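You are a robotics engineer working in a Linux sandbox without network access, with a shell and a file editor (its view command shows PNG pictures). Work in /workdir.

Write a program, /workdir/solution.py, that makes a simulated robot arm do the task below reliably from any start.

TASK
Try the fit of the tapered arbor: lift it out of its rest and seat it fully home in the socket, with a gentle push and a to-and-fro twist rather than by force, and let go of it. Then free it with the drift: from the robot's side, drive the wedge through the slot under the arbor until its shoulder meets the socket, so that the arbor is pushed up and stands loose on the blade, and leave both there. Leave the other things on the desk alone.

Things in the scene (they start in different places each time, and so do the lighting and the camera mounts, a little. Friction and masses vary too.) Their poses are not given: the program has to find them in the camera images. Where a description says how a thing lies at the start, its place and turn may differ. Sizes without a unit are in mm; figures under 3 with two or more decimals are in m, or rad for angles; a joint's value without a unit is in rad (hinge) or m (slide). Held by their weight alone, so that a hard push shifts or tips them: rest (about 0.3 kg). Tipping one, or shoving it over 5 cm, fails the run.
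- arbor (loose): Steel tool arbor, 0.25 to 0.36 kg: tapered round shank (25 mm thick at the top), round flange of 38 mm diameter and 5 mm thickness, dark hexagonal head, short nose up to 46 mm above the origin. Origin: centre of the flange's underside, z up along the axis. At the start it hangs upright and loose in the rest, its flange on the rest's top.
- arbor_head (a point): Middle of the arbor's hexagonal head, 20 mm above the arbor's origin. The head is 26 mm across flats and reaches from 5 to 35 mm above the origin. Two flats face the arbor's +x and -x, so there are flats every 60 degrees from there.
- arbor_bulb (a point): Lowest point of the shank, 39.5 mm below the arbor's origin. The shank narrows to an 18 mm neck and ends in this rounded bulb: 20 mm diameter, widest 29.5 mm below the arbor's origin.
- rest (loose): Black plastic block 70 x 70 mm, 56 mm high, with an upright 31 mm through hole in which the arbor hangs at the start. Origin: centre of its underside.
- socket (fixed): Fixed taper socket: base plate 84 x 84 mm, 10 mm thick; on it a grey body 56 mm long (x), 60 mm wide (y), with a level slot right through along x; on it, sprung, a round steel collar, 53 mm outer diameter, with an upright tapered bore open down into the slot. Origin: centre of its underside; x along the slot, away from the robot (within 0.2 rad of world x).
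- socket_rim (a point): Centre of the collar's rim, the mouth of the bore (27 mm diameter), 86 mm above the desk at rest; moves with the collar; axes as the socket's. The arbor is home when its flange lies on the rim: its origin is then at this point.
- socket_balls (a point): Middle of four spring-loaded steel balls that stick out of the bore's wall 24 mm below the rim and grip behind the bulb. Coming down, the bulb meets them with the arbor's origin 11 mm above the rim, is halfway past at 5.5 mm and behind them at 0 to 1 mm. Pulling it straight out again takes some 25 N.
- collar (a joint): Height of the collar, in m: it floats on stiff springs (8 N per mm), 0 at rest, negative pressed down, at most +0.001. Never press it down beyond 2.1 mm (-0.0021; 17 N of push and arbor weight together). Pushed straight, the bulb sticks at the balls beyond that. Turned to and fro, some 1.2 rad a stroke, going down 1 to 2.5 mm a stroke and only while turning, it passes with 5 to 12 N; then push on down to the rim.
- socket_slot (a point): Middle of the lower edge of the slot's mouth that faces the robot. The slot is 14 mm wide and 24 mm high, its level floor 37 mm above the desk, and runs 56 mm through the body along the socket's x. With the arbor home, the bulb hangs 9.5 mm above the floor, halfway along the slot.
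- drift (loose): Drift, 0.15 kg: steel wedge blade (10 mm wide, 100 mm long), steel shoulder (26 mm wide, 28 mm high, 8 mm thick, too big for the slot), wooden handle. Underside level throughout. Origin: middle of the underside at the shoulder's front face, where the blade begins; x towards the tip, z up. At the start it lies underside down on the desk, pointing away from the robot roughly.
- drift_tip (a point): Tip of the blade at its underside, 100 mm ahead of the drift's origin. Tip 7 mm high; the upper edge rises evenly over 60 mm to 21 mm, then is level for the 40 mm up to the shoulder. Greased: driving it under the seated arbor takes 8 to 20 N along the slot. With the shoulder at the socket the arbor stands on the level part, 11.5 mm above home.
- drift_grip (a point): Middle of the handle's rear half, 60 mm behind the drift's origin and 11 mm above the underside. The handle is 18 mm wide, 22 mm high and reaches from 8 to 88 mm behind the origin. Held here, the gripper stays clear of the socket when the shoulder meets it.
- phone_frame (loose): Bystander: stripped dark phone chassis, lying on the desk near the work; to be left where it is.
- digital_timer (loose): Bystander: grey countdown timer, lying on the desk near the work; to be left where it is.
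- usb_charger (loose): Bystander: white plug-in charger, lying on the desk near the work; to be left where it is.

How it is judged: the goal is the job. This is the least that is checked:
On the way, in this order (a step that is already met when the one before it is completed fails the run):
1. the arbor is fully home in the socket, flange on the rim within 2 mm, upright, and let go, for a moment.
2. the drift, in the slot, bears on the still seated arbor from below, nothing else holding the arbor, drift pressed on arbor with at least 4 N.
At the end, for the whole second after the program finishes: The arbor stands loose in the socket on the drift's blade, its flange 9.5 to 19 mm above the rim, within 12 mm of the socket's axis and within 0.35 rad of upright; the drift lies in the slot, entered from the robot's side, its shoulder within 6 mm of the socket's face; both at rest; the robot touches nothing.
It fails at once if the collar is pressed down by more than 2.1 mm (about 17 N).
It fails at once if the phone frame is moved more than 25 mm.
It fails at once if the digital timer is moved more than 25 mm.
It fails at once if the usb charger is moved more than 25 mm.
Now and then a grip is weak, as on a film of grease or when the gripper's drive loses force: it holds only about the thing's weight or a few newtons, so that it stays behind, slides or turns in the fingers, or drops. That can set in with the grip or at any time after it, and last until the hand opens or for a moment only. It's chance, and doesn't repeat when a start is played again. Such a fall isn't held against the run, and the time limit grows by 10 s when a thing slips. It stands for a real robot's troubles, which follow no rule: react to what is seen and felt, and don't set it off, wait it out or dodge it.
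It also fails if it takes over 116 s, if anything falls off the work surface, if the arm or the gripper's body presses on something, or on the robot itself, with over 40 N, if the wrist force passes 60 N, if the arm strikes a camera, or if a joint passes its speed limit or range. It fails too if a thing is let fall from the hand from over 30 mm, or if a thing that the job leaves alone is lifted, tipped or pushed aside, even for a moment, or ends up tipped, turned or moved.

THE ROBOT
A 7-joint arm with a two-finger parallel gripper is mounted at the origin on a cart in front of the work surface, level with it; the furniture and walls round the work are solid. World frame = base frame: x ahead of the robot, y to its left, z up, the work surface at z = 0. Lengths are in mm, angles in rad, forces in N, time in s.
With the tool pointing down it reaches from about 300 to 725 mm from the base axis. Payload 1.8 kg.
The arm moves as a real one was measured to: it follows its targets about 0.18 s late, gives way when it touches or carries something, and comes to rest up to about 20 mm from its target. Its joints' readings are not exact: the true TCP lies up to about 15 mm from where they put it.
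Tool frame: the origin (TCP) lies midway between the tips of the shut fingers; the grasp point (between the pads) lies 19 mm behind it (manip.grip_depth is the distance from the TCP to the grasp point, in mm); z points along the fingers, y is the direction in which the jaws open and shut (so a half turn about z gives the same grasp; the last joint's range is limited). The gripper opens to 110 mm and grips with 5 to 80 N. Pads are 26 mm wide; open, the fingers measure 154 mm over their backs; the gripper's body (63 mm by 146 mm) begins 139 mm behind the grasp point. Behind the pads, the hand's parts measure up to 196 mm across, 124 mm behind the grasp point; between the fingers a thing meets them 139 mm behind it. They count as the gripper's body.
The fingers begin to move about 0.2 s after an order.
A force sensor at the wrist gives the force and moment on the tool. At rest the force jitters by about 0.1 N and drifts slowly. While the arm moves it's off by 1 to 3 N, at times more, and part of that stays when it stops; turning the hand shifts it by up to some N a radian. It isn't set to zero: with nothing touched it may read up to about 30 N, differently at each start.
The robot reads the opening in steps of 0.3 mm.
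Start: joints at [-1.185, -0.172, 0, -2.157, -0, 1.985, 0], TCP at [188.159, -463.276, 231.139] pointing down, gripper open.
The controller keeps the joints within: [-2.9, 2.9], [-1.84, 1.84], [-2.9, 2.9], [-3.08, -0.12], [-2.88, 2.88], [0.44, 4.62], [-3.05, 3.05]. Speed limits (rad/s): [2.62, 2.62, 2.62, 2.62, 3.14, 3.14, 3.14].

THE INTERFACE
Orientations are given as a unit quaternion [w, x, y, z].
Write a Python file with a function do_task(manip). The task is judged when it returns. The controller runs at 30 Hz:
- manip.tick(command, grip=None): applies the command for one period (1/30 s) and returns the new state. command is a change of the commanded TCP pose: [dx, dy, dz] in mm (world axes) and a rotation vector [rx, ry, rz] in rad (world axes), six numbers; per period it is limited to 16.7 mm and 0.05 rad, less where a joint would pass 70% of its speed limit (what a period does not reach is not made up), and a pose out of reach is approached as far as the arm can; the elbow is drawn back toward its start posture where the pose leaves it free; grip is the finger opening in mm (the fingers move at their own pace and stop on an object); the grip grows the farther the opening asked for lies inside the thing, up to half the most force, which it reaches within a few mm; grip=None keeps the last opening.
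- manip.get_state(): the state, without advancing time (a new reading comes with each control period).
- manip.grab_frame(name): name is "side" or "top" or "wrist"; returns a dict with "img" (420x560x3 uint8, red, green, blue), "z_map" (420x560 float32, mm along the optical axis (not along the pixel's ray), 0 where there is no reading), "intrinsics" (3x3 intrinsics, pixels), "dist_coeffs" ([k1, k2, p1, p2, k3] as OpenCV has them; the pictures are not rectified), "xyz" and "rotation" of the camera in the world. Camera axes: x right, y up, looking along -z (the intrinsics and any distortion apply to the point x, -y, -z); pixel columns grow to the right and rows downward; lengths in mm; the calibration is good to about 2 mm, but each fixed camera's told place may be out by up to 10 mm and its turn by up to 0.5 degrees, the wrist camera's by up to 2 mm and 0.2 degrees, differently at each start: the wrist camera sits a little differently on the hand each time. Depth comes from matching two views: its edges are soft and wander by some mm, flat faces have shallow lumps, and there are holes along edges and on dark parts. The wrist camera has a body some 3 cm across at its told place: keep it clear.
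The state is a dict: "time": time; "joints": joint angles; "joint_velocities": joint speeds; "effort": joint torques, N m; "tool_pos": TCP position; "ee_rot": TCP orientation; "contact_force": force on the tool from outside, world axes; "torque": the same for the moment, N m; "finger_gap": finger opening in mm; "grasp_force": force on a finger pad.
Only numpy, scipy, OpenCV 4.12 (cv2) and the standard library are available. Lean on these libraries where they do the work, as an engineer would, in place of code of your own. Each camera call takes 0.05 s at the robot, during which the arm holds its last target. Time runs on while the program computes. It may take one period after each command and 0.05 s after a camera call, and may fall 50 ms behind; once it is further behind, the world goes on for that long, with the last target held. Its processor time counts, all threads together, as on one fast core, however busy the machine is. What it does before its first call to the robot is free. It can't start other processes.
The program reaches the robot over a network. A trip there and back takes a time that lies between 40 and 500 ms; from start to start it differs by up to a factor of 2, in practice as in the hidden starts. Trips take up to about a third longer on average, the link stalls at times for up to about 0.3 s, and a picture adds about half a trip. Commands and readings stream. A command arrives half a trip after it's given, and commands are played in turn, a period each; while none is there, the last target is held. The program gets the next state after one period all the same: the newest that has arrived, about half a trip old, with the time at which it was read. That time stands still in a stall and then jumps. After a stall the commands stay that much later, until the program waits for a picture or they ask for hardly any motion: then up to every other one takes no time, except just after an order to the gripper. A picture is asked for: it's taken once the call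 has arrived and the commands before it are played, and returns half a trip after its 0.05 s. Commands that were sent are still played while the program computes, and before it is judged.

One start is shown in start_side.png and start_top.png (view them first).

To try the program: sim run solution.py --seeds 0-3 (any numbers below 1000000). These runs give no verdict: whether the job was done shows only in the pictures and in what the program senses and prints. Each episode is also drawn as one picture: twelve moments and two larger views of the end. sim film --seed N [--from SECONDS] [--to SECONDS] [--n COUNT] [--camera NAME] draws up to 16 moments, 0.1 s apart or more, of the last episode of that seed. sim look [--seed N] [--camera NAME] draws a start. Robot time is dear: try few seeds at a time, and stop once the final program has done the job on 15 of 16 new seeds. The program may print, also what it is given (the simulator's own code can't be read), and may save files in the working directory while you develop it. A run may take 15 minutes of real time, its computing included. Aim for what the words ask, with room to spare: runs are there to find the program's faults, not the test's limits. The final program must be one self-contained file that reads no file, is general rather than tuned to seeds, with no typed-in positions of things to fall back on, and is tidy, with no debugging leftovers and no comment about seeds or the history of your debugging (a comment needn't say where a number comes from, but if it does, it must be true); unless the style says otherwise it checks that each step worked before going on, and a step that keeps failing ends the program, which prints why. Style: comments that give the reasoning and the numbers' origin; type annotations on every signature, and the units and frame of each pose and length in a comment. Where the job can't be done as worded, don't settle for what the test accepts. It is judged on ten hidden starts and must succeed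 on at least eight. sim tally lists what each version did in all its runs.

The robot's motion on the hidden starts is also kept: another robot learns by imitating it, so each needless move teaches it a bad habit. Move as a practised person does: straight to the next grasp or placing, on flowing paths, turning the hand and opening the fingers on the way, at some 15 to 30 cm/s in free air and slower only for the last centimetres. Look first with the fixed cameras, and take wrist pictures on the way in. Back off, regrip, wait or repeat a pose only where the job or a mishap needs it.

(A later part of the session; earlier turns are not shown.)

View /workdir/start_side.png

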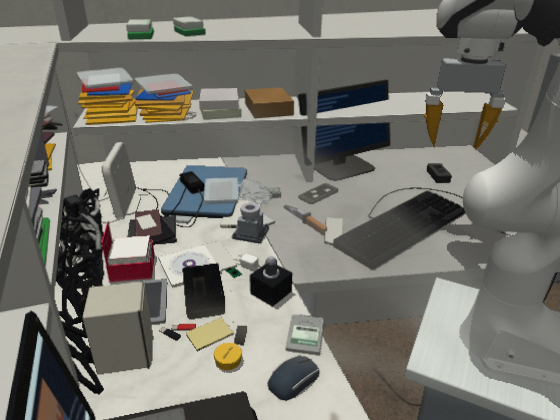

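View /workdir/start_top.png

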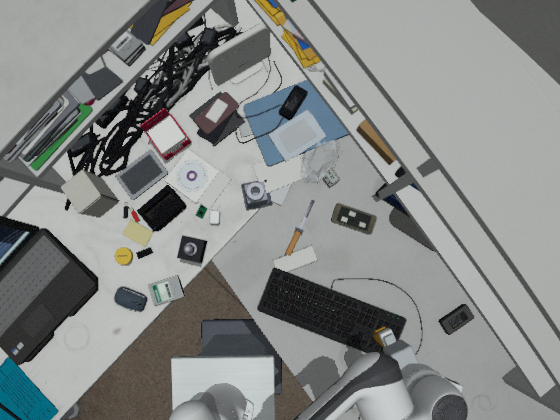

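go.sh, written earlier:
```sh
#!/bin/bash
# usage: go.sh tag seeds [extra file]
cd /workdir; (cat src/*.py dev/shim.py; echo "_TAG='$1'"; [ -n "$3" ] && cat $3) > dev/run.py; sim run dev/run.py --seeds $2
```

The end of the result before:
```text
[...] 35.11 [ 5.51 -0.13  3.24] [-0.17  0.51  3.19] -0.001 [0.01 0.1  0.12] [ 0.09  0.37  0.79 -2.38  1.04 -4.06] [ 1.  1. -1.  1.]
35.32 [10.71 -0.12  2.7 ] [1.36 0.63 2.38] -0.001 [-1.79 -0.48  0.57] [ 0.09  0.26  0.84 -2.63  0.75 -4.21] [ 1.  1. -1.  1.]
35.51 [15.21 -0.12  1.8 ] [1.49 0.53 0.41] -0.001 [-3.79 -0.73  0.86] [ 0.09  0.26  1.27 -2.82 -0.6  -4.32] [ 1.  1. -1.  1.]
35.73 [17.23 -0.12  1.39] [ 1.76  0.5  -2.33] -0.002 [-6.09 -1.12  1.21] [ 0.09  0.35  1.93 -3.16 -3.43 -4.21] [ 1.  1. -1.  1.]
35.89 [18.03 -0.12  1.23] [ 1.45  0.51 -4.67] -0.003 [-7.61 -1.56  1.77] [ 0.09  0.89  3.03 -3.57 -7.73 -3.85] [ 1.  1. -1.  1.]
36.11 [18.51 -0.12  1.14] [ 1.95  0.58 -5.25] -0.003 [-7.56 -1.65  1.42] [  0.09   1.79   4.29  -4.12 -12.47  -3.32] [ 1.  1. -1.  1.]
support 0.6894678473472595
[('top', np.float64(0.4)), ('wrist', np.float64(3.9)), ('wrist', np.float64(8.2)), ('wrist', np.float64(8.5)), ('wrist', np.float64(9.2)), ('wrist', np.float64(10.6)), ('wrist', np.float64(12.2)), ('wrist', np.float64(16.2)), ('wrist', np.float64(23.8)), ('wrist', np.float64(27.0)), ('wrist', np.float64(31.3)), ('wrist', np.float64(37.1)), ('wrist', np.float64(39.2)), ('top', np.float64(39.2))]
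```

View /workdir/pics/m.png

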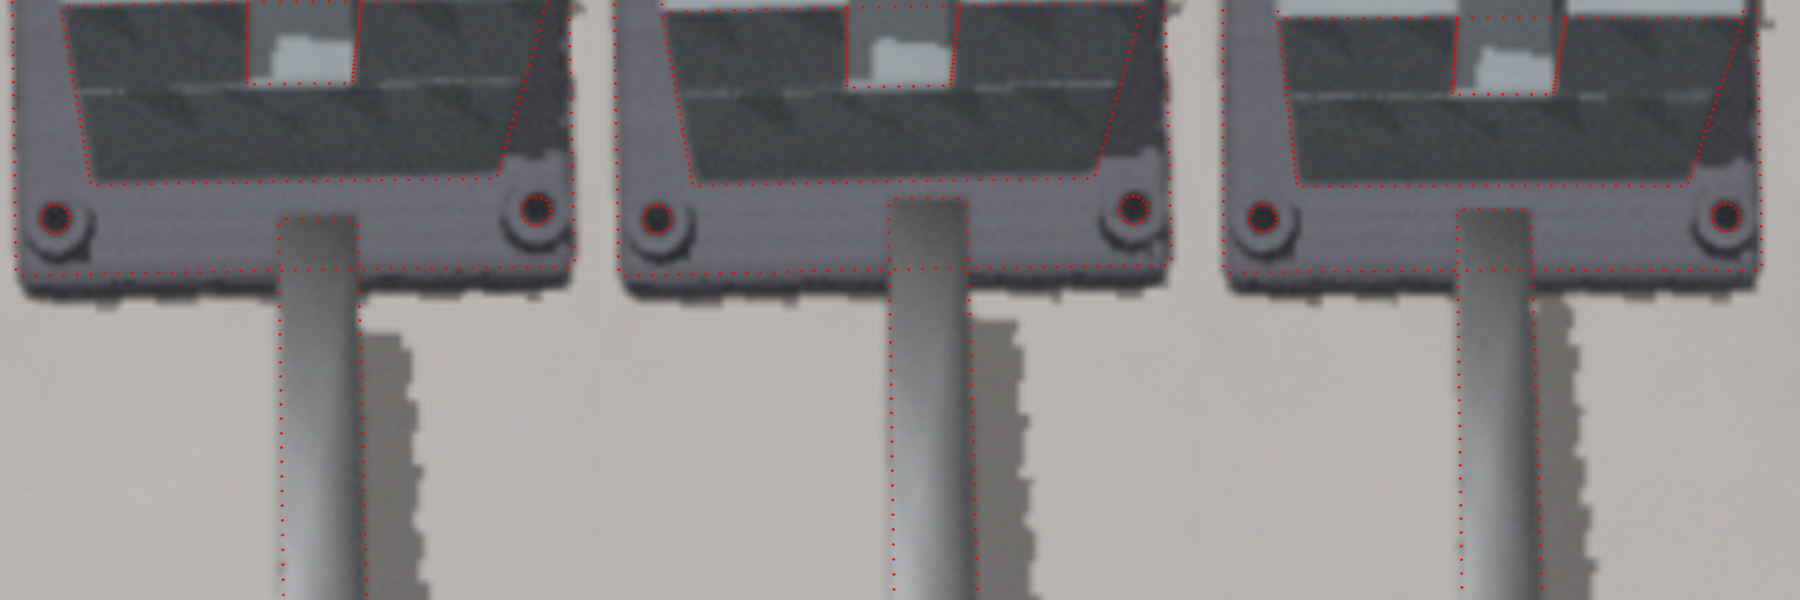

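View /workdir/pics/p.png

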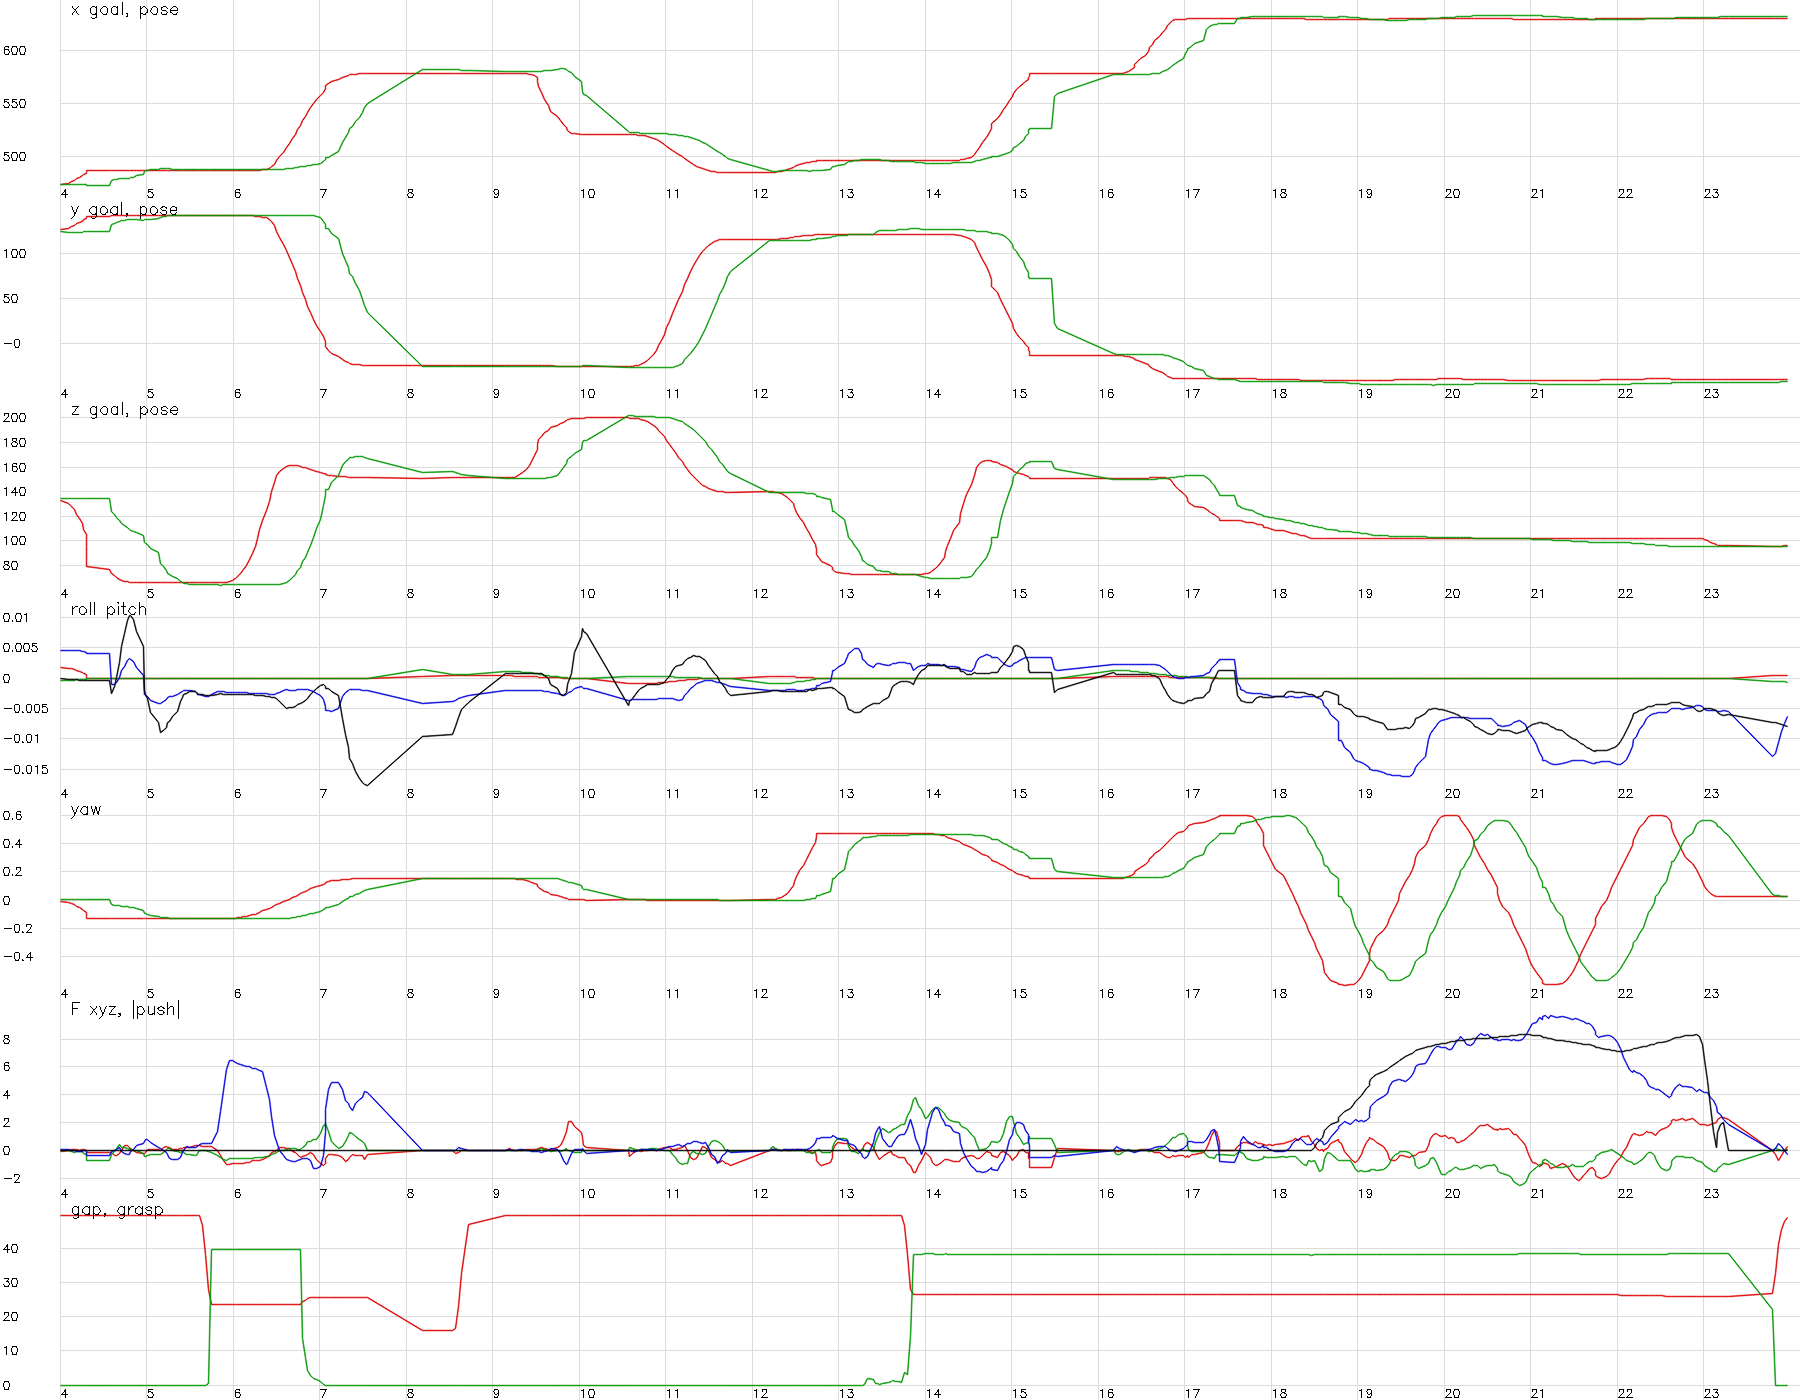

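```bash
cd /workdir && python - <<'E'
def sub(fn, old, new):
    s=open(fn).read(); assert s.count(old)==1,(fn,old[:50],s.count(old)); open(fn,'w').write(s.replace(old,new))
d='src/d_task.py'
sub(d,'''        arm.step(hand(on_line(lead).plus(offset * left)), push=slot.R[:, 0] * push,
                 trim=NO_AXES if inside or tick * DT < lining_up / 2 + arm.delay else np.r_[depth < -4, 1.8, np.ones(4)])
''','''        # Errors are trimmed only in free air, and fastest sideways, where there is least room.
        free = not inside and load < 1.5 and tick * DT > lining_up / 2 + arm.delay
        arm.step(hand(on_line(lead).plus(offset * left)), push=slot.R[:, 0] * push,
                 trim=np.r_[depth < -4, 1.8, np.ones(4)] if free else NO_AXES)
''')
E
cat > dev/h_part.py <<'E'
# dev only: the fingers lose the handle once, with the blade part-way under the arbor
_W = dict(n=0)
def _HOOK(s, grip):
    if _W['n'] == 0 and _ARM[0].weight == DRIFT_WEIGHT and np.linalg.norm(_PUSH[0]) > 3: _W['n'] = 1
    if _W['n'] == 1:
        if grip == OPENING: _W['n'] = 2; return grip
        return 30.0
    return grip
E
dev/go.sh m 36 dev/h_part.py | grep -vE "^    [0-9] "
```

```text
seed 36: ran (32.55 s, 0.34 s of it while the program computed)
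  peaks (forces smoothed over 0.04 s; joint_speed as a share of its limit): {'wrist_N': 16.53, 'joint_speed': 0.4}
  printed:
    grip 23.715 [-0.92 -0.03  1.54  0.    0.   -0.  ]
    held [-0.86  0.    8.46] [-1.15  0.46  8.45] [619.84 -75.43  -0.25] -0.03536
    nose [ 0.36 -1.11 -0.07]
    drift [ 541.36 -262.17    0.  ] 0.0 15.81 [-0.41  0.36  1.5   0.    0.   -0.  ]
    held [-0.39  0.71 -0.33  0.6  -5.26 -2.9 ]
    support 0.7064440846443176
    mouth [0.02 0.18 0.25 0.   0.   0.  ]
    entry 1.1177217124841627
    driven 101.16663434147343 0.17510900985591282 13.310340990877064 5.954092333858157 167 True
    Done: the arbor stands 11.3 mm above home, the shoulder 0.8 mm from the socket.
    collar peak 8.7 delay 0.34..0.55
    data/r_m_467467.pkl
seed 36 drawn, picture: /workdir/pics/film_45_36.png
1 run
```

```bash
cd /workdir && tail -12 dev/run.py; python - <<'E'
import sys;sys.path.insert(0,'dev')
from lib import *
log,fr=pickle.load(open('data/r_m_467467.pkl','rb'))
print([(round(l['time'],1),l['grip'],round(l['grasp_force']),round(l['finger_gap'],1),round(np.linalg.norm(l['push']),1)) for l in log if l['time']>15][::9])
E
```

```text
        fz = [l['F'][2] for l in p.log if l['push'][2] < 0]
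        print('collar peak %.1f' % max(fz + [0]), 'delay %.2f..%.2f' % (min(l['delay'] for l in p.log), max(l['delay'] for l in p.log)))
        name = 'data/r_%s_%d.pkl' % (_TAG, int(p.fr[0][2]['xyz'][0] * 1000)); _pk.dump((p.log, p.fr), open(name, 'wb')); print(name)
_TAG='m'
# dev only: the fingers lose the handle once, with the blade part-way under the arbor
_W = dict(n=0)
def _HOOK(s, grip):
    if _W['n'] == 0 and _ARM[0].weight == DRIFT_WEIGHT and np.linalg.norm(_PUSH[0]) > 3: _W['n'] = 1
    if _W['n'] == 1:
        if grip == OPENING: _W['n'] = 2; return grip
        return 30.0
    return grip
[(15.0, None, 40, 23.7, np.float64(9.2)), (15.3, None, 40, 23.7, np.float64(9.7)), (15.6, None, 40, 23.7, np.float64(9.9)), (15.9, None, 40, 23.7, np.float64(0.0)), (16.7, 50.0, 0, 49.0, np.float64(0.0)), (17.0, 50.0, 0, 50.0, np.float64(0.0)), (17.2, 50.0, 0, 50.0, np.float64(0.0)), (17.6, 50.0, 0, 50.0, np.float64(0.0)), (17.9, 50.0, 0, 50.0, np.float64(0.0)), (18.2, 50.0, 0, 50.0, np.float64(0.0)), (18.5, 50.0, 0, 50.0, np.float64(0.0)), (19.3, 50.0, 0, 50.0, np.float64(0.0)), (19.6, 50.0, 0, 50.0, np.float64(0.0)), (19.9, 50.0, 0, 50.0, np.float64(0.0)), (20.2, 8.0, 0, 50.0, np.float64(0.0)), (20.4, 8.0, 0, 50.0, np.float64(0.0)), (20.8, None, 40, 15.8, np.float64(0.0)), (21.1, None, 40, 15.8, np.float64(0.0)), (21.4, None, 40, 15.8, np.float64(0.0)), (21.7, None, 40, 15.8, np.float64(0.0)), (22.0, None, 40, 15.8, np.float64(0.0)), (22.3, None, 40, 15.8, np.float64(0.0)), (22.6, None, 40, 15.8, np.float64(0.0)), (23.5, None, 40, 15.8, np.float64(0.0)), (23.8, None, 40, 15.8, np.float64(0.0)), (24.1, None, 40, 15.8, np.float64(0.0)), (24.4, None, 40, 15.8, np.float64(0.0)), (24.7, None, 40, 15.8, np.float64(0.0)), (25.0, None, 40, 15.8, np.float64(0.0)), (25.3, None, 40, 15.8, np.float64(0.0)), (25.6, None, 40, 15.8, np.float64(0.0)), (25.9, None, 40, 15.8, np.float64(0.0)), (26.2, None, 40, 15.8, np.float64(0.0)), (26.5, None, 40, 15.8, np.float64(0.0)), (26.8, None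, 40, 15.8, np.float64(0.5)), (27.1, None, 40, 15.8, np.float64(3.5)), (27.4, None, 40, 15.8, np.float64(7.4)), (27.6, None, 40, 15.8, np.float64(10.3)), (28.0, None, 40, 15.8, np.float64(12.6)), (28.3, None, 40, 15.8, np.float64(11.0)), (28.6, None, 40, 15.8, np.float64(6.0)), (28.9, None, 40, 15.8, np.float64(5.1)), (29.2, None, 40, 15.8, np.float64(0.0)), (30.1, None, 0, 48.7, np.float64(0.0)), (30.4, None, 0, 50.0, np.float64(0.0)), (30.7, None, 0, 50.0, np.float64(0.0))]
```

```bash
cd /workdir && sed -i "s/np.linalg.norm(_PUSH\[0\]) > 3/_PUSH[0][0] > 3/" dev/h_part.py && dev/go.sh n 37 dev/h_part.py | grep -vE "^    [0-9] "
```

```text
seed 37: ran (36.85 s, 0.44 s of it while the program computed)
  peaks (forces smoothed over 0.04 s; joint_speed as a share of its limit): {'wrist_N': 15.45, 'joint_speed': 0.4}
  printed:
    grip 23.715 [-0.22 -0.68  1.62  0.    0.    0.02]
    held [-0.48  0.    8.38] [-0.17 -0.55  8.71] [658.89 -65.32  -0.23] 0.08096000000000002
    nose [ 0.79 -1.07 -0.18]
    drift [ 554.37 -266.54    0.  ] 0.0 15.045000000000002 [ 0.71 -0.37  0.53 -0.    0.    0.  ]
    held [-0.17  0.06 -0.15  0.91 -9.59 -4.39]
    support 0.6761143207550049
    mouth [-0.98 -0.67  0.23  0.    0.   -0.  ]
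    entry 1.0527868901799773
    driven 67.01244014536583 -0.9412884988382734 6.494600864141912 9.35081735867244 122 False
    The drift has not gone in.
    The drift is slipping in the fingers.
    The drift needs a new grip.
    drift [580.03 -72.19  36.88] 0.0011136320922440445 15.3 [-0.8  -0.2  -0.27  0.    0.   -0.  ]
    driven 129.5276246065647 -2.309818249162929 11.727696941698758 12.22298271689112 97 True
    Done: the arbor stands 11.3 mm above home, the shoulder 1.3 mm from the socket.
    collar peak 9.0 delay 0.31..0.48
    data/r_n_503185.pkl
seed 37 drawn, picture: /workdir/pics/film_46_37.png
1 run
```

```bash
cd /workdir && sed -i 's/if tip_depth(arm.pose @ held, socket @ SLOT) > UNDER_BULB and not/if tip_depth(arm.goal @ held, socket @ SLOT) > UNDER_BULB and not/' src/d_task.py && cat > dev/build.sh <<'E'
#!/bin/bash
cd /workdir; for f in src/*.py; do grep -v '#DEV$' $f | python -c "import sys;print(sys.stdin.read().strip()+'\n\n')"; done | python -c "import sys;print(sys.stdin.read().rstrip())" > solution.py
python - <<'P'
import ast,re
s=open('/workdir/solution.py').read();t=ast.parse(s)
for n in ast.walk(t):
    if isinstance(n,ast.FunctionDef):
        if n.returns is None or any(a.annotation is None and a.arg!='self' for a in n.args.args+([n.args.kwarg] if n.args.kwarg else [])): print('unannotated',n.name)
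        st={x.id for x in ast.walk(n) if isinstance(x,ast.Name) and isinstance(x.ctx,ast.Store)}|{a.arg for a in n.args.args};ld={x.id for x in ast.walk(n) if isinstance(x,ast.Name) and isinstance(x.ctx,ast.Load)}
        if st-ld-{'_','self'}: print('unused local',n.name,st-ld-{'_','self'})
        if not ast.get_docstring(n): print('nodoc',n.name,end='; ')
names={x.id for b in t.body if isinstance(b,(ast.Assign,ast.AnnAssign)) for x in ast.walk(b) if isinstance(x,ast.Name) and isinstance(x.ctx,ast.Store)}|{n.name for n in ast.walk(t) if isinstance(n,(ast.FunctionDef,ast.ClassDef))}|{(a.asname or a.name) for b in t.body if isinstance(b,(ast.Import,ast.ImportFrom)) for a in b.names}
print('\nunused',[n for n in names if len(re.findall(r'\b'+n+r'\b',s))<2])
print('long',[i+1 for i,l in enumerate(s.split('\n')) if len(l)>120],len(s.split('\n')),'lines')
P
E
chmod +x dev/build.sh; dev/build.sh; sed -n '/^# -* the arbor/,$p' solution.py
```

```text
nodoc turn; nodoc from_quaternion; unused local spot_drift {'count'}
nodoc do_task; nodoc __matmul__; nodoc inverse; nodoc __init__; nodoc _take; nodoc _to_world; nodoc picture; nodoc __init__; nodoc facing; nodoc drooped; nodoc on_blade; nodoc lost; nodoc lost; nodoc fading_over_rest; nodoc hand; nodoc grasp; nodoc carry; nodoc over_handle; nodoc hand; nodoc on_line; 
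unused ['__matmul__', 'annotations', 'do_task']
long [644] 1293 lines
# ---------------------------------------------------------------- the arbor

OPENING = 50.0  # mm: 10 mm clear of the head's corners on each side, 16 mm of the drift's handle
SQUEEZE = 10.0  # mm by which the opening asked for lies inside a thing, enough for the full 40 N
ARBOR_WEIGHT = 3.0  # N, the middle of the range given
TIPS_ABOVE = 10.0  # mm from the arbor's origin up to the fingertips: 5 mm clear of the flange
STROKE = 1.2  # rad, from the task's description
COLLAR_SPRING = 8.0  # N/mm, likewise
HAND_SPRING = 0.5  # N/mm, the vertical stiffness at the TCP that the arm's springs give


def holding(arm: Arm, width: float) -> bool:
    """Whether something about width (mm) wide keeps the fingers apart; the pads give 2.5 mm."""
    return width - 6 < arm.gap < width + 6


def gripping(arm: Arm, width: float) -> bool:
    """Whether the fingers also press on it (width in mm) with a good part of their 40 N."""
    return holding(arm, width) and arm.state["grasp_force"] > 28


def close_on(arm: Arm, width: float) -> bool:
    """Close the fingers and say whether they got a firm grip on something about width (mm) wide."""
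    arm.hold(lambda: gripping(arm, width) or arm.gap < width - 6, arm.delay + 0.9, width - SQUEEZE)
    return gripping(arm, width)


def let_go(arm: Arm) -> View:
    """Open the fingers, and use the time that takes for a wrist picture."""
    arm.weight = 0.0
    arm.step(arm.goal, OPENING, trim=NO_AXES)
    view = arm.look()
    if arm.gap < OPENING - 12 and not arm.hold(lambda: arm.gap > OPENING - 12, 2.0):
        raise Failure("the fingers do not open")
    return view


def reach_down(arm: Arm, grasp: Pose, opening: float = OPENING) -> None:
    """Take the open hand down to a world pose, finishing slowly; it stops if a finger lands on something."""
    above = grasp.p + UP * 0.75 * max(0.0, arm.goal.p[2] - grasp.p[2])
    path = curve(arm.goal, grasp, [above], speed=150, ramp=0.5, creep=(6, 35), turned_by=0.75)
    arm.follow(path, opening, stop=lambda: arm.force[2] > 12)


def set_back(arm: Arm, grasp: Pose, width: float) -> None:
    """Take a slipping thing (width in mm) back to where the hand took it, the TCP's world pose grasp."""
    def lost() -> bool:
        return not holding(arm, width)

    # The readings lag: the fingers may yet slide off it, and must not then come down on top of it.
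    if not arm.hold(lost, arm.delay + 0.2):
        end = grasp.shifted(UP * 1.5)
        above = np.r_[end.p[:2], max(end.p[2], arm.goal.p[2])]
        arm.follow(curve(arm.goal, end, [above] * 3, speed=180, ramp=0.5, creep=(6, 35)), leaving=True,
                   stop=lambda: lost() or arm.force[2] > 10)


def sight_arbor(arm: Arm, nose: Array, via: Sequence[Array]) -> Pose:
    """Come over the upright arbor, whose nose is near a world position (mm), and measure its world pose."""
    # 35 mm clears the nose whatever the top camera's error; from a little behind it shows between the fingers.
    arm.follow(curve(arm.goal, hand_down(nose + [-12, -6, 35], 0.0), via, speed=290), OPENING)
    view = arm.look()
    found = find_nose(view, nose, 35, nose[2] - 20, nose[2] + 18)
    if found is None:
        raise Failure("the wrist camera does not show the arbor")
    return measure_arbor(view, found)


def grasp_arbor(arm: Arm, arbor: Pose) -> Optional[Pose]:
    """Take the upright arbor at a world pose by two flats; its pose in the tool frame, or None."""
    reach_down(arm, hand_down(arbor.p + UP * TIPS_ABOVE, wrap(arbor.yaw + np.pi / 2, np.pi / 3)))
    if not close_on(arm, HEAD_WIDTH):
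        return None
    arm.weight = ARBOR_WEIGHT
    # The jaws centre the head and square it; along the pads it stays where it was.
    return Pose(arm.pose.local(arbor.p) * [1, 0, 1], np.diag([1.0, -1, -1]))


def carry_into_bore(arm: Arm, held: Pose, socket: Pose) -> tuple[Pose, Optional[Pose]]:
    """Bring the arbor, held (tool frame), into the socket near a world pose.

    Returns both poses as last measured; the arbor's is None if it was lost.
    """
    def lost() -> bool:
        return not holding(arm, HEAD_WIDTH)

    def fading_over_rest() -> bool:
        # Once it is under way, the socket is the nearer place to put it.
        return not gripping(arm, HEAD_WIDTH) and np.linalg.norm((arm.goal.p - start.p)[:2]) < 4

    start = arm.goal
    # The picture is taken just short of the collar, where the hand hides none of the socket.
    way = (socket.p - arm.goal.p)[:2]
    short = np.r_[35 * way / np.linalg.norm(way) + [28, 0], 0]
    lookout = hand_down(socket.p - short + UP * (RIM + BULB + TIPS_ABOVE + 16), 0.15)
    # The path rises 65 mm before it bends, so that the bulb clears the rest even if the arbor slides.
    via = [arm.goal.p + UP * 105] * 2
    for _ in range(3):
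        path = curve(arm.goal, lookout, via, ramp=0.8)
        if not arm.follow(path, leaving=True, stop=lambda: lost() or fading_over_rest()):
            set_back(arm, start, HEAD_WIDTH)
            return socket, None
        view = arm.look()
        socket, seen = measure_socket(view, socket.p), measure_held_arbor(view, held)
        if seen is None or lost():
            return socket, None
        held = seen
        # Down to 22 mm above home the shank has play in the bore; below that it goes on twisting.
        above, inside = (upright(socket.at([0, 0, RIM + height]), STROKE / 2) @ held.inverse()
                         for height in (BULB + 18, 22))
        path = curve(arm.goal, inside, [above.p] * 3, speed=120, ramp=0.5, creep=(22, 45))
        entered = arm.follow(path, stop=lambda: lost() or np.linalg.norm(arm.force) > 6)
        if lost():
            return socket, None
        if entered or arm.pose.p[2] < inside.p[2] + 8:
            return socket, held
        print("The arbor met the collar; looking again.")
        via = [np.r_[arm.pose.p[:2], lookout.p[2] + 15]] * 2
    raise Failure("the arbor does not go into the bore")


def strokes(start: float) -> Iterator[Array]:
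    """The hand's headings (rad), period by period, for each stroke of a twist from start (rad)."""
    for side in itertools.cycle([-1, 1] if start > 0 else [1, -1]):
        end = side * STROKE / 2
        yield start + (end - start) * eased(np.ones(int(abs(end - start) / TURN_SPEED / DT) + 1), 0.3)
        start = end


def twist_home(arm: Arm, rim: Array, held: Pose) -> None:
    """Work the arbor, held (tool frame) in the bore at rim (world, mm), down to home, then unload it.

    The goal stops just below the balls and a push does the rest. The push thus fades by itself
    as the bulb slips past them, and the flange lands gently.
    """
    def hand(above_home: float, heading: float) -> Pose:
        return upright(rim + UP * above_home, heading) @ held.inverse()

    def height() -> float:
        """The arbor's height (mm) above home on the collar, which sinks under the load."""
        return (arm.pose @ held).p[2] - rim[2] + max(arm.force[2], 0) / COLLAR_SPRING

    level = (arm.goal @ held).p[2] - rim[2]  # mm above home, of the goal
    push, wanted = 0.0, 8.5  # N: asked of the arm's springs, and to be felt; the bulb needs 5 to 12
    touched, done, idle_strokes = False, False, 0
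    recent: deque[float] = deque(maxlen=10)
    yaw, spin = arm.goal.yaw, 0.0
    for count, stroke in enumerate(itertools.islice(strokes(yaw), 16)):
        before = height()
        for heading in stroke:
            yaw, spin = heading, heading - yaw
            load = arm.force[2]
            recent.append(height())
            if not touched:
                level -= 18 * DT
                touched = load > 3.5 or level < BALLS_MET - 3
            else:
                # Past the bulb's widest part less is needed, and the rim is about to stop it short.
                past = height() < BALLS_MET / 2
                error = (min(wanted, 7.0 + idle_strokes) if past else wanted) - load
                push += np.clip(0.6 / arm.delay * error, -15, 1.5 if past else 7) * DT
            # Whatever the sensor says, the springs are never wound beyond 12.5 of the collar's 17 N.
            push = min(push, 12.5 - HAND_SPRING * (height() - level))
            arm.step(hand(level, yaw), push=-UP * push, trim=NO_AXES, pressing=True)
            home = touched and height() < 1.8 and load > 4 and recent[0] - recent[-1] < 0.3
            # A weak grip cannot twist, but it is kept until the arbor stands on the balls.
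            standing = touched and (load > 2 or height() < BALLS_MET + 1)
            done = home or not holding(arm, HEAD_WIDTH) or (standing and not gripping(arm, HEAD_WIDTH))
            if done:
                break
        if done or idle_strokes >= 3:
            break
        if count >= 2 and before - height() < 0.8:
            idle_strokes += wanted >= 11.5 or height() < BALLS_MET / 2
            wanted = min(wanted + 1.0, 11.5)

    # Left wound up, the arm would jump as the fingers open; 2 N cancel the friction offset.
    resting, weight = height(), arm.weight
    for share in eased(np.ones(1), 0.35):
        yaw += spin * (1 - share)
        arm.weight = weight * (1 - share)
        arm.step(hand(level + (resting - level) * share, yaw), push=UP * (2 * share - push * (1 - share)),
                 trim=NO_AXES, pressing=True)


def nose_heading(arbor: Pose) -> float:
    """The direction (rad, world) in which the nose of the arbor at a lying world pose points."""
    return float(np.arctan2(arbor.R[1, 2], arbor.R[0, 2]))


def take_fallen_arbor(arm: Arm, guess: Pose, tilt: Array, at: Sequence[float]) -> Optional[Pose]:
    """Grasp the head of the arbor that lies near a world pose; its pose in the tool frame, or None.

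    The hand is turned off the vertical by tilt (rotation vector, world axes). at gives the TCP's
    place (mm): along the arbor's axis, and above the desk.
    """
    def grasp(arbor: Pose, rotation: Array) -> Pose:
        # Of the two headings along the arbor, the one nearer the hand's own.
        yaw = arm.goal.yaw + wrap(nose_heading(arbor) - arm.goal.yaw, np.pi)
        return Pose(np.r_[arbor.at([0, 0, at[0]])[:2], at[1]], turn(rotation) @ hand_down(UP, yaw).R)

    lookout = grasp(guess, np.zeros(3))
    lookout = lookout.shifted(UP * (RIM + 20 - at[1]) - 15 * lookout.R[:, 0])
    arm.follow(curve(arm.goal, lookout, [np.r_[arm.goal.p[:2], lookout.p[2]]]), OPENING + 15, leaving=True)
    arbor = find_fallen_arbor(arm.look(), guess.p, 30, nose_heading(guess) + np.linspace(-0.5, 0.5, 21))
    if arbor is None:
        return None
    # The opening is kept small, as it may lie close beside the socket.
    reach_down(arm, grasp(arbor, tilt), HEAD_WIDTH + 17)
    if not close_on(arm, HEAD_WIDTH):
        return None
    arm.weight = ARBOR_WEIGHT
    held = arm.pose.inverse() @ arbor
    return Pose(held.p * [1, 0, 1], held.R)


def stand_arbor_up(arm: Arm, arbor: Pose, rest: Array, socket: Pose, clearing: Array) -> bool:
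    """Put the arbor, on its side at a world pose, back in the rest; False if it is lost again.

    Standing it up takes 100 degrees, which the wrist can only do as a roll from left to right. So
    it is first laid nose to the left at the free world position clearing (mm, as is rest).
    """
    def carry(end: Pose, via: Sequence[Array], **pace: Any) -> bool:
        path = curve(arm.goal, end @ held.inverse(), via, **pace)
        return arm.follow(path, leaving=True, stop=lambda: not holding(arm, HEAD_WIDTH))

    # Beside the socket the hand rolls away from it, so that the finger's back passes its body.
    beside = upright(arbor.at([0, 0, 20]), nose_heading(arbor))
    x, y, _ = beside.local(socket.p)
    lean = 0.3 * np.sign(y) if abs(x) < 55 and abs(y) < 90 else 0.0
    held = take_fallen_arbor(arm, arbor, beside.R[:, 0] * lean, (23, 9 + 12 * abs(lean)))
    if held is None:
        return False
    laid = lying(clearing, np.pi / 2)
    over = [np.r_[arm.goal.p[:2], RIM + 40]] * 2 + [(laid @ held.inverse()).p + UP * 90]
    if not carry(laid.shifted(UP * 1.5), over, speed=200, creep=(8, 35), turned_by=0.8):
        return False
    let_go(arm)

    # At 0.8 rad the hand's body and camera pass above socket and rest, and the fingertips' corners
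    # clear both desk and flange.
    held = take_fallen_arbor(arm, laid, np.array([-0.8, 0, 0]), (19, 13))
    if held is None:
        return False
    roll = turn([np.pi / 2 + NOSE_DIP, 0, 0])
    above = Pose(rest + UP * (REST_TOP + BULB + 20), roll @ laid.R)
    if not carry(above, [arm.goal.p + UP * 130], speed=200):
        return False
    for aside in ([0, 0], [0, 7], [0, -7], [7, 0], [-7, 0]):
        start = above.shifted([*aside, 0]) @ held.inverse()
        arm.follow(curve(arm.goal, start, speed=100))
        arm.look()  # for the desk's height and a fresh zero of the force
        end = start.shifted(-UP * (BULB + 17))
        arm.follow(curve(start, end, speed=45, ramp=0.4),
                   stop=lambda: arm.force[2] > 5 or not holding(arm, HEAD_WIDTH))
        arm.hold(lambda: arm.pose.p[2] < end.p[2] + 4, arm.delay)
        if arm.pose.p[2] < end.p[2] + 15 or not holding(arm, HEAD_WIDTH):
            let_go(arm)
            arm.follow(curve(arm.goal, arm.goal.shifted(UP * 40 - 35 * arm.goal.R[:, 2])), leaving=True)
            return True
        print("The bulb missed the rest's hole; trying beside it.")
    raise Failure("the arbor does not go back into the rest")


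def recover_arbor(arm: Arm, rest: Array, socket: Pose, clearing: Array) -> Pose:
    """Find the arbor after the hand has lost it, stand it up if it has fallen, and return its world pose.

    rest and clearing, a free place on the desk, are world positions (mm); socket is a world pose.
    """
    middle = (rest + socket.p) / 2
    for _ in range(3):
        if arm.gap < OPENING - 12:
            let_go(arm)
        # From behind, so that what lay under the hand shows ahead of the fingers; then from farther back.
        for place in (arm.pose.p[:2] - [60, 0], middle[:2] - [130, 0], middle[:2]):
            lookout = hand_down([*place, 200], 0.0)
            arm.follow(curve(arm.goal, lookout, [np.r_[arm.goal.p[:2], 180]] * 2), leaving=True)
            view = arm.look()
            for holder, top in ((rest, REST_TOP), (socket.p, RIM)):
                nose = find_nose(view, holder, 28, top + NOSE - 8, top + NOSE + 25)
                if nose is not None:
                    return sight_arbor(arm, nose, [])
            fallen = find_fallen_arbor(view, middle, 180, np.arange(32) * np.pi / 16)
            if fallen is not None:
                break
        else:
            raise Failure("the arbor is nowhere to be seen")
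        print("The arbor has fallen over; standing it up in the rest.")
        if stand_arbor_up(arm, fallen, rest, socket, clearing):
            return sight_arbor(arm, rest + UP * (REST_TOP + NOSE), [])
    raise Failure("the fallen arbor could not be stood up")


def seat_arbor(arm: Arm, rest: Array, socket: Pose, drift: Pose) -> Pose:
    """Seat the arbor and let go of it; returns the socket's measured world pose.

    rest (mm), socket and drift are the top camera's rough world position and poses.
    """
    arbor = sight_arbor(arm, rest + UP * (REST_TOP + NOSE), [rest + [-30, -130, 175]])
    rest = arbor.p * [1, 1, 0]
    clearing = (rest + drift.p) / 2
    for _ in range(5):
        in_socket = np.linalg.norm((arbor.p - socket.p)[:2]) < 40
        if in_socket:
            # It may lean in the bore, but it is to be twisted about the socket's axis.
            arbor = upright([*socket.p[:2], arbor.p[2]], arbor.yaw)
        held = grasp_arbor(arm, arbor)
        if held is not None and not in_socket:
            socket, held = carry_into_bore(arm, held, socket)
        if held is not None:
            rim = socket.at([0, 0, RIM])
            twist_home(arm, rim, held)
            nose = find_nose(let_go(arm), rim, 9, RIM + NOSE - 8, RIM + NOSE + 25)
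            if nose is not None and nose[2] - NOSE - rim[2] < 1.5:
                return socket
        print("The arbor needs a new grip.")
        # Mostly it still stands between the fingers, in the rest or in the socket.
        if arm.gap < OPENING - 12:
            let_go(arm)
        view = arm.look()  # now with open fingers
        nose = find_nose(view, view.hand.p, 16, REST_TOP + NOSE - 8, RIM + NOSE + 25)
        arbor = recover_arbor(arm, rest, socket, clearing) if nose is None else measure_arbor(view, nose)
    raise Failure("the arbor could not be seated in five grips")


# ---------------------------------------------------------------- the drift

DRIFT_WEIGHT = 1.5  # N
# The tool's pose in the drift's frame. Leaning 0.2 rad and holding the handle's middle brings both
# tip and slot into the wrist picture; the fingers clear the desk by 4 mm and the socket by 30 mm.
LEAN = 0.2  # rad; at twice that, low over the desk, the wrist would reach its singular pose
HANDLE_GRASP = hand_down([-45, 0, 6.5], 0.0, LEAN)
TIP = upright([BLADE, 0, 0], 0.0)  # drift frame
SLOT = upright([-MOUTH, 0, SLOT_FLOOR], 0.0)  # socket frame: the middle of the mouth's lower edge
# The tip's pose in the slot's frame for the last picture and on entering: 3.5 mm above the floor.
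BEFORE_SLOT = upright([-21, 0, 3.5], 0.0)
UNDER_BULB = MOUTH + 12  # mm: with its tip this deep, the bulb keeps the drift from tipping out of the slot


def fetch_drift(arm: Arm, drift: Pose, view: Optional[View]) -> tuple[Pose, Optional[Pose]]:
    """Take hold of the drift near a world pose; view is the wrist picture that gave that pose, if one did.

    Returns its measured world pose, and its pose in the tool frame if the fingers have it.
    """
    def over_handle(hand: Pose) -> bool:
        # From farther off the handle's sides would show, or a finger would brush it on the way down.
        x, y, z = drift.local(hand.p) - HANDLE_GRASP.p
        return abs(x) < 35 and abs(y) < 12 + 0.3 * z and abs(wrap(hand.yaw - drift.yaw)) < 0.3

    for _ in range(3):
        if view is not None and over_handle(view.hand):
            break
        lookout = (drift @ HANDLE_GRASP).shifted([-8, 0, 55 if view is None else 75])
        # Straight up first, which takes the fingers off the arbor or off the desk.
        high = arm.goal.p[2] > RIM
        rise = UP * (80 if high else max(0.0, lookout.p[2] - arm.goal.p[2]))
        via = [arm.goal.p + rise] * 2 + [lookout.p + UP * 80 * high]
        arm.follow(curve(arm.goal, lookout, via, ramp=0.8), OPENING, leaving=True)
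        view = arm.look()
        drift = spot_drift(view, drift.p, 120)
    drift = measure_drift(view, drift)
    # The hand follows a drift that lies tip down, but does not lean farther for one that lies tip up.
    grasp = hand_down(drift.at(HANDLE_GRASP.p), drift.yaw, LEAN + min(0.0, np.arcsin(drift.R[2, 0])))
    reach_down(arm, grasp)
    if not close_on(arm, HANDLE_WIDTH):
        return drift, None
    arm.weight = DRIFT_WEIGHT
    return drift, Pose(arm.pose.local(drift.p) * [1, 0, 1], grasp.R.T @ drift.R)


def tip_depth(drift: Pose, slot: Pose) -> float:
    """How far (mm) the drift's tip is inside the slot (world poses); minus infinity if it is off its line."""
    depth, side, height = slot.local((drift @ TIP).p)
    return depth if abs(side) < 12 and abs(height) < 15 else -np.inf


def carry_to_slot(arm: Arm, held: Pose, slot: Pose) -> bool:
    """Bring the tip of the drift, held (tool frame), in front of the slot (world pose); False if the grip fades.

    It stays at the slot's height, so a drift that pivots in the fingers only rests its tip on the desk.
    """
    tip = arm.goal @ held @ TIP
    if tip_depth(arm.goal @ held, slot) > BEFORE_SLOT.p[0]:  # in the slot or against its mouth: straight back
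        via, speed = [], 80
    else:  # up first, which lifts the handle over the clutter behind it
        side = slot.local(tip.p)[1]
        via, speed = [tip.p + UP * 45] * 2 + [slot.at([-50, 0.55 * side, 6]), slot.at([-38, 0, 4])], 220
    path = [pose @ (held @ TIP).inverse() for pose in curve(tip, slot @ BEFORE_SLOT, via, speed)]
    return arm.follow(path, leaving=True, stop=lambda: not gripping(arm, HANDLE_WIDTH))


def drive(arm: Arm, held: Pose, slot: Pose, aim: float) -> bool:
    """Push the drift, held (tool frame), into the slot (world pose) until its shoulder stops it.

    aim (mm) shifts the line to the left. False if it is blocked or lost; the arm ends unloaded.
    """
    def hand(tip: Pose) -> Pose:
        return slot @ tip @ (held @ TIP).inverse()

    def on_line(x: float) -> Pose:
        # Once inside, the blade is let down on to the floor, which it needs for its full height.
        return upright([x, aim, np.interp(x, [8, 28], [BEFORE_SLOT.p[2], -0.5])], 0.0)

    start = slot.inverse() @ arm.goal @ held @ TIP
    lead = start.p[0]  # mm, the depth in the slot of the tip's goal
    offset = start.minus(on_line(lead))
    lining_up = max(0.35, np.linalg.norm(offset[:3]) / 25)  # s
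    speed, push, stuck, home = 0.0, 0.0, 0.0, False
    depths: deque[float] = deque(maxlen=10)
    arm.forget_trim(slot.R[:, 1])
    for tick in range(round(16 / DT)):
        depth, across = slot.local((arm.pose @ held @ TIP).p)[:2]
        load = -arm.force @ slot.R[:, 0]
        depths.append(depth)
        inside = depth > 6
        still = len(depths) == depths.maxlen and depth - depths[0] < 0.7
        home = still and depth > BLADE - 5 and load > 7
        stuck = stuck + DT if still and (push >= 26 if inside else load > 2) else 0.0
        # Once the slot carries the tip, even a weak grip can drive it: the fingers then push on the shoulder.
        if home or stuck > 1.2 or not (holding if lead > 10 else gripping)(arm, HANDLE_WIDTH):
            break

        # The slot leaves 2 mm on each side: creep up to it while the tip is seen to be off the line.
        aligned = abs(across - aim) < 0.6
        cruise = 45 if inside else 26 if not -9 < lead < 3 else 18 if aligned else 9
        if tick * DT < lining_up and -10 < lead < 0:
            cruise = 0
        # The goal keeps only so far ahead of the tip; a push grows instead when the wedge is held up.
        # The fingers may slide 24 mm along the handle before the shoulder stops them.
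        leash = min(depth + (45 if inside else 26) * arm.delay + 8, BLADE + 32)
        slack = float(np.clip((leash - lead) / 6, 0, 1))
        speed += np.clip(cruise * slack - speed, -6, 4)
        lead += speed * DT
        if inside:
            push = float(np.clip(push + (16 * (1 - slack) - 25 * (push > load + 2)) * DT, 0, 26))
        left = 0.5 + 0.5 * np.cos(np.pi * min(1.0, tick * DT / lining_up))
        # Errors are trimmed only in free air, and fastest sideways, where there is least room.
        free = not inside and load < 1.5 and tick * DT > lining_up / 2 + arm.delay
        arm.step(hand(on_line(lead).plus(offset * left)), push=slot.R[:, 0] * push,
                 trim=np.r_[depth < -4, 1.8, np.ones(4)] if free else NO_AXES)

    weight = arm.weight
    for share in eased(np.ones(1), 0.45):
        arm.weight = weight * (1 - share * home)
        arm.step(hand(on_line(lead + (depth - 1 - lead) * share)), push=slot.R[:, 0] * push * (1 - share),
                 trim=NO_AXES)
    return home


def lay_drift_back(arm: Arm, held: Pose, slot: Pose, spot: Pose) -> None:
    """Return the drift, held (tool frame) as when it was taken, from the slot to spot (world poses)."""
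    inside = tip_depth(arm.goal @ held, slot) - BEFORE_SLOT.p[0]
    if inside > 8 and holding(arm, HANDLE_WIDTH):
        arm.follow(curve(arm.goal, arm.goal.shifted(-inside * slot.R[:, 0]), speed=80, ramp=0.4), leaving=True)
    set_back(arm, spot @ held.inverse(), HANDLE_WIDTH)
    low = HANDLE_HEIGHT + 12 - arm.goal.p[2]
    if low > 0 and not holding(arm, HANDLE_WIDTH):
        # Fingers that have shut on top of the handle would roll it over as they open.
        arm.follow(curve(arm.goal, arm.goal.shifted(UP * low), speed=120, ramp=0.3), leaving=True)


def present_drift(arm: Arm, taken: Pose, socket: Pose, spot: Pose) -> Pose:
    """Carry the drift, just taken (tool frame), to the socket and drive it in; returns the socket's pose.

    If it slips on the way it is laid back at spot, where it is known to lie flat. Both are world poses.
    """
    held = taken
    if tip_depth(arm.goal @ held, socket @ SLOT) > UNDER_BULB:
        drive(arm, held, socket @ SLOT, 0.0)
        return socket
    # After a blocked try the aim moves aside, in case the picture misleads the same way again.
    for aim in (0.0, 0.0, 1.3, -1.3):
        if not carry_to_slot(arm, held, socket @ SLOT):
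            break
        view = arm.look()
        seen = measure_held_drift(view, held)
        # A small pivot is allowed for; a larger one would take the slot out of the picture.
        if seen is None or not gripping(arm, HANDLE_WIDTH) or abs((HANDLE_GRASP @ seen).R[2, 0]) > 0.12:
            break
        if arm.gap > HANDLE_WIDTH:  # upright, a firm grip reads 2 mm less than the handle's width
            lay_drift_back(arm, taken, socket @ SLOT, spot)
            let_go(arm)
            raise Failure("the drift has rolled on to its side")
        held, socket = seen, measure_mouth(view, socket)
        if drive(arm, held, socket @ SLOT, aim):
            return socket
        if tip_depth(arm.goal @ held, socket @ SLOT) > UNDER_BULB and not gripping(arm, HANDLE_WIDTH):
            return socket  # it stays where it is for a new grip
        print("The drift has not gone in.")
    else:
        raise Failure("the drift does not go through the slot")
    print("The drift is slipping in the fingers.")
    lay_drift_back(arm, taken, socket @ SLOT, spot)
    return socket


def free_arbor(arm: Arm, socket: Pose, drift: Pose) -> None:
    """Drive the drift, which lies near a world pose, through the socket (world pose), and leave it there."""
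    spot, view = None, None
    for _ in range(5):
        drift, held = fetch_drift(arm, drift, view)
        spot = spot or drift
        if held is not None:
            socket = present_drift(arm, held, socket, spot)
        view = let_go(arm)
        slot, rim = socket @ SLOT, socket.at([0, 0, RIM])
        gap = shoulder_gap(view, slot)
        if gap is not None and gap < 4:
            break
        print("The drift needs a new grip.")
        view = arm.look()  # now with open fingers
        try:
            drift = spot_drift(view, view.hand.p, 300)
        except Failure:  # then the fingers hide it
            below = view.hand @ HANDLE_GRASP.inverse()
            drift, view = upright(below.p * [1, 1, 0], below.yaw), None
    else:
        raise Failure("the drift could not be driven home in five grips")

    nose = find_nose(view, rim, 26, RIM + NOSE + 8.5, RIM + NOSE + 25)
    # Up and back along the fingers, well clear of handle and arbor.
    away = arm.goal.shifted(slot.R @ [-20, 0, 70])
    arm.follow(curve(arm.goal, away, [arm.goal.p + UP * 40], speed=180, ramp=0.6), leaving=True)
    if nose is None:
        raise Failure("the drift is home, but the arbor is not seen standing on it")
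    print(f"Done: the arbor stands {nose[2] - NOSE - rim[2]:.1f} mm above home, "
          f"the shoulder {gap:.1f} mm from the socket.")


def do_task(manip: Any) -> None:
    arm = Arm(manip)
    try:
        top = survey(arm.picture("top"))
        drift = spot_drift(top)
        socket = seat_arbor(arm, spot_rest(top), upright(spot_socket(top), 0.0), drift)
        free_arbor(arm, socket, drift)
    except Failure as reason:
        print(f"Stopped: {reason}.")
```

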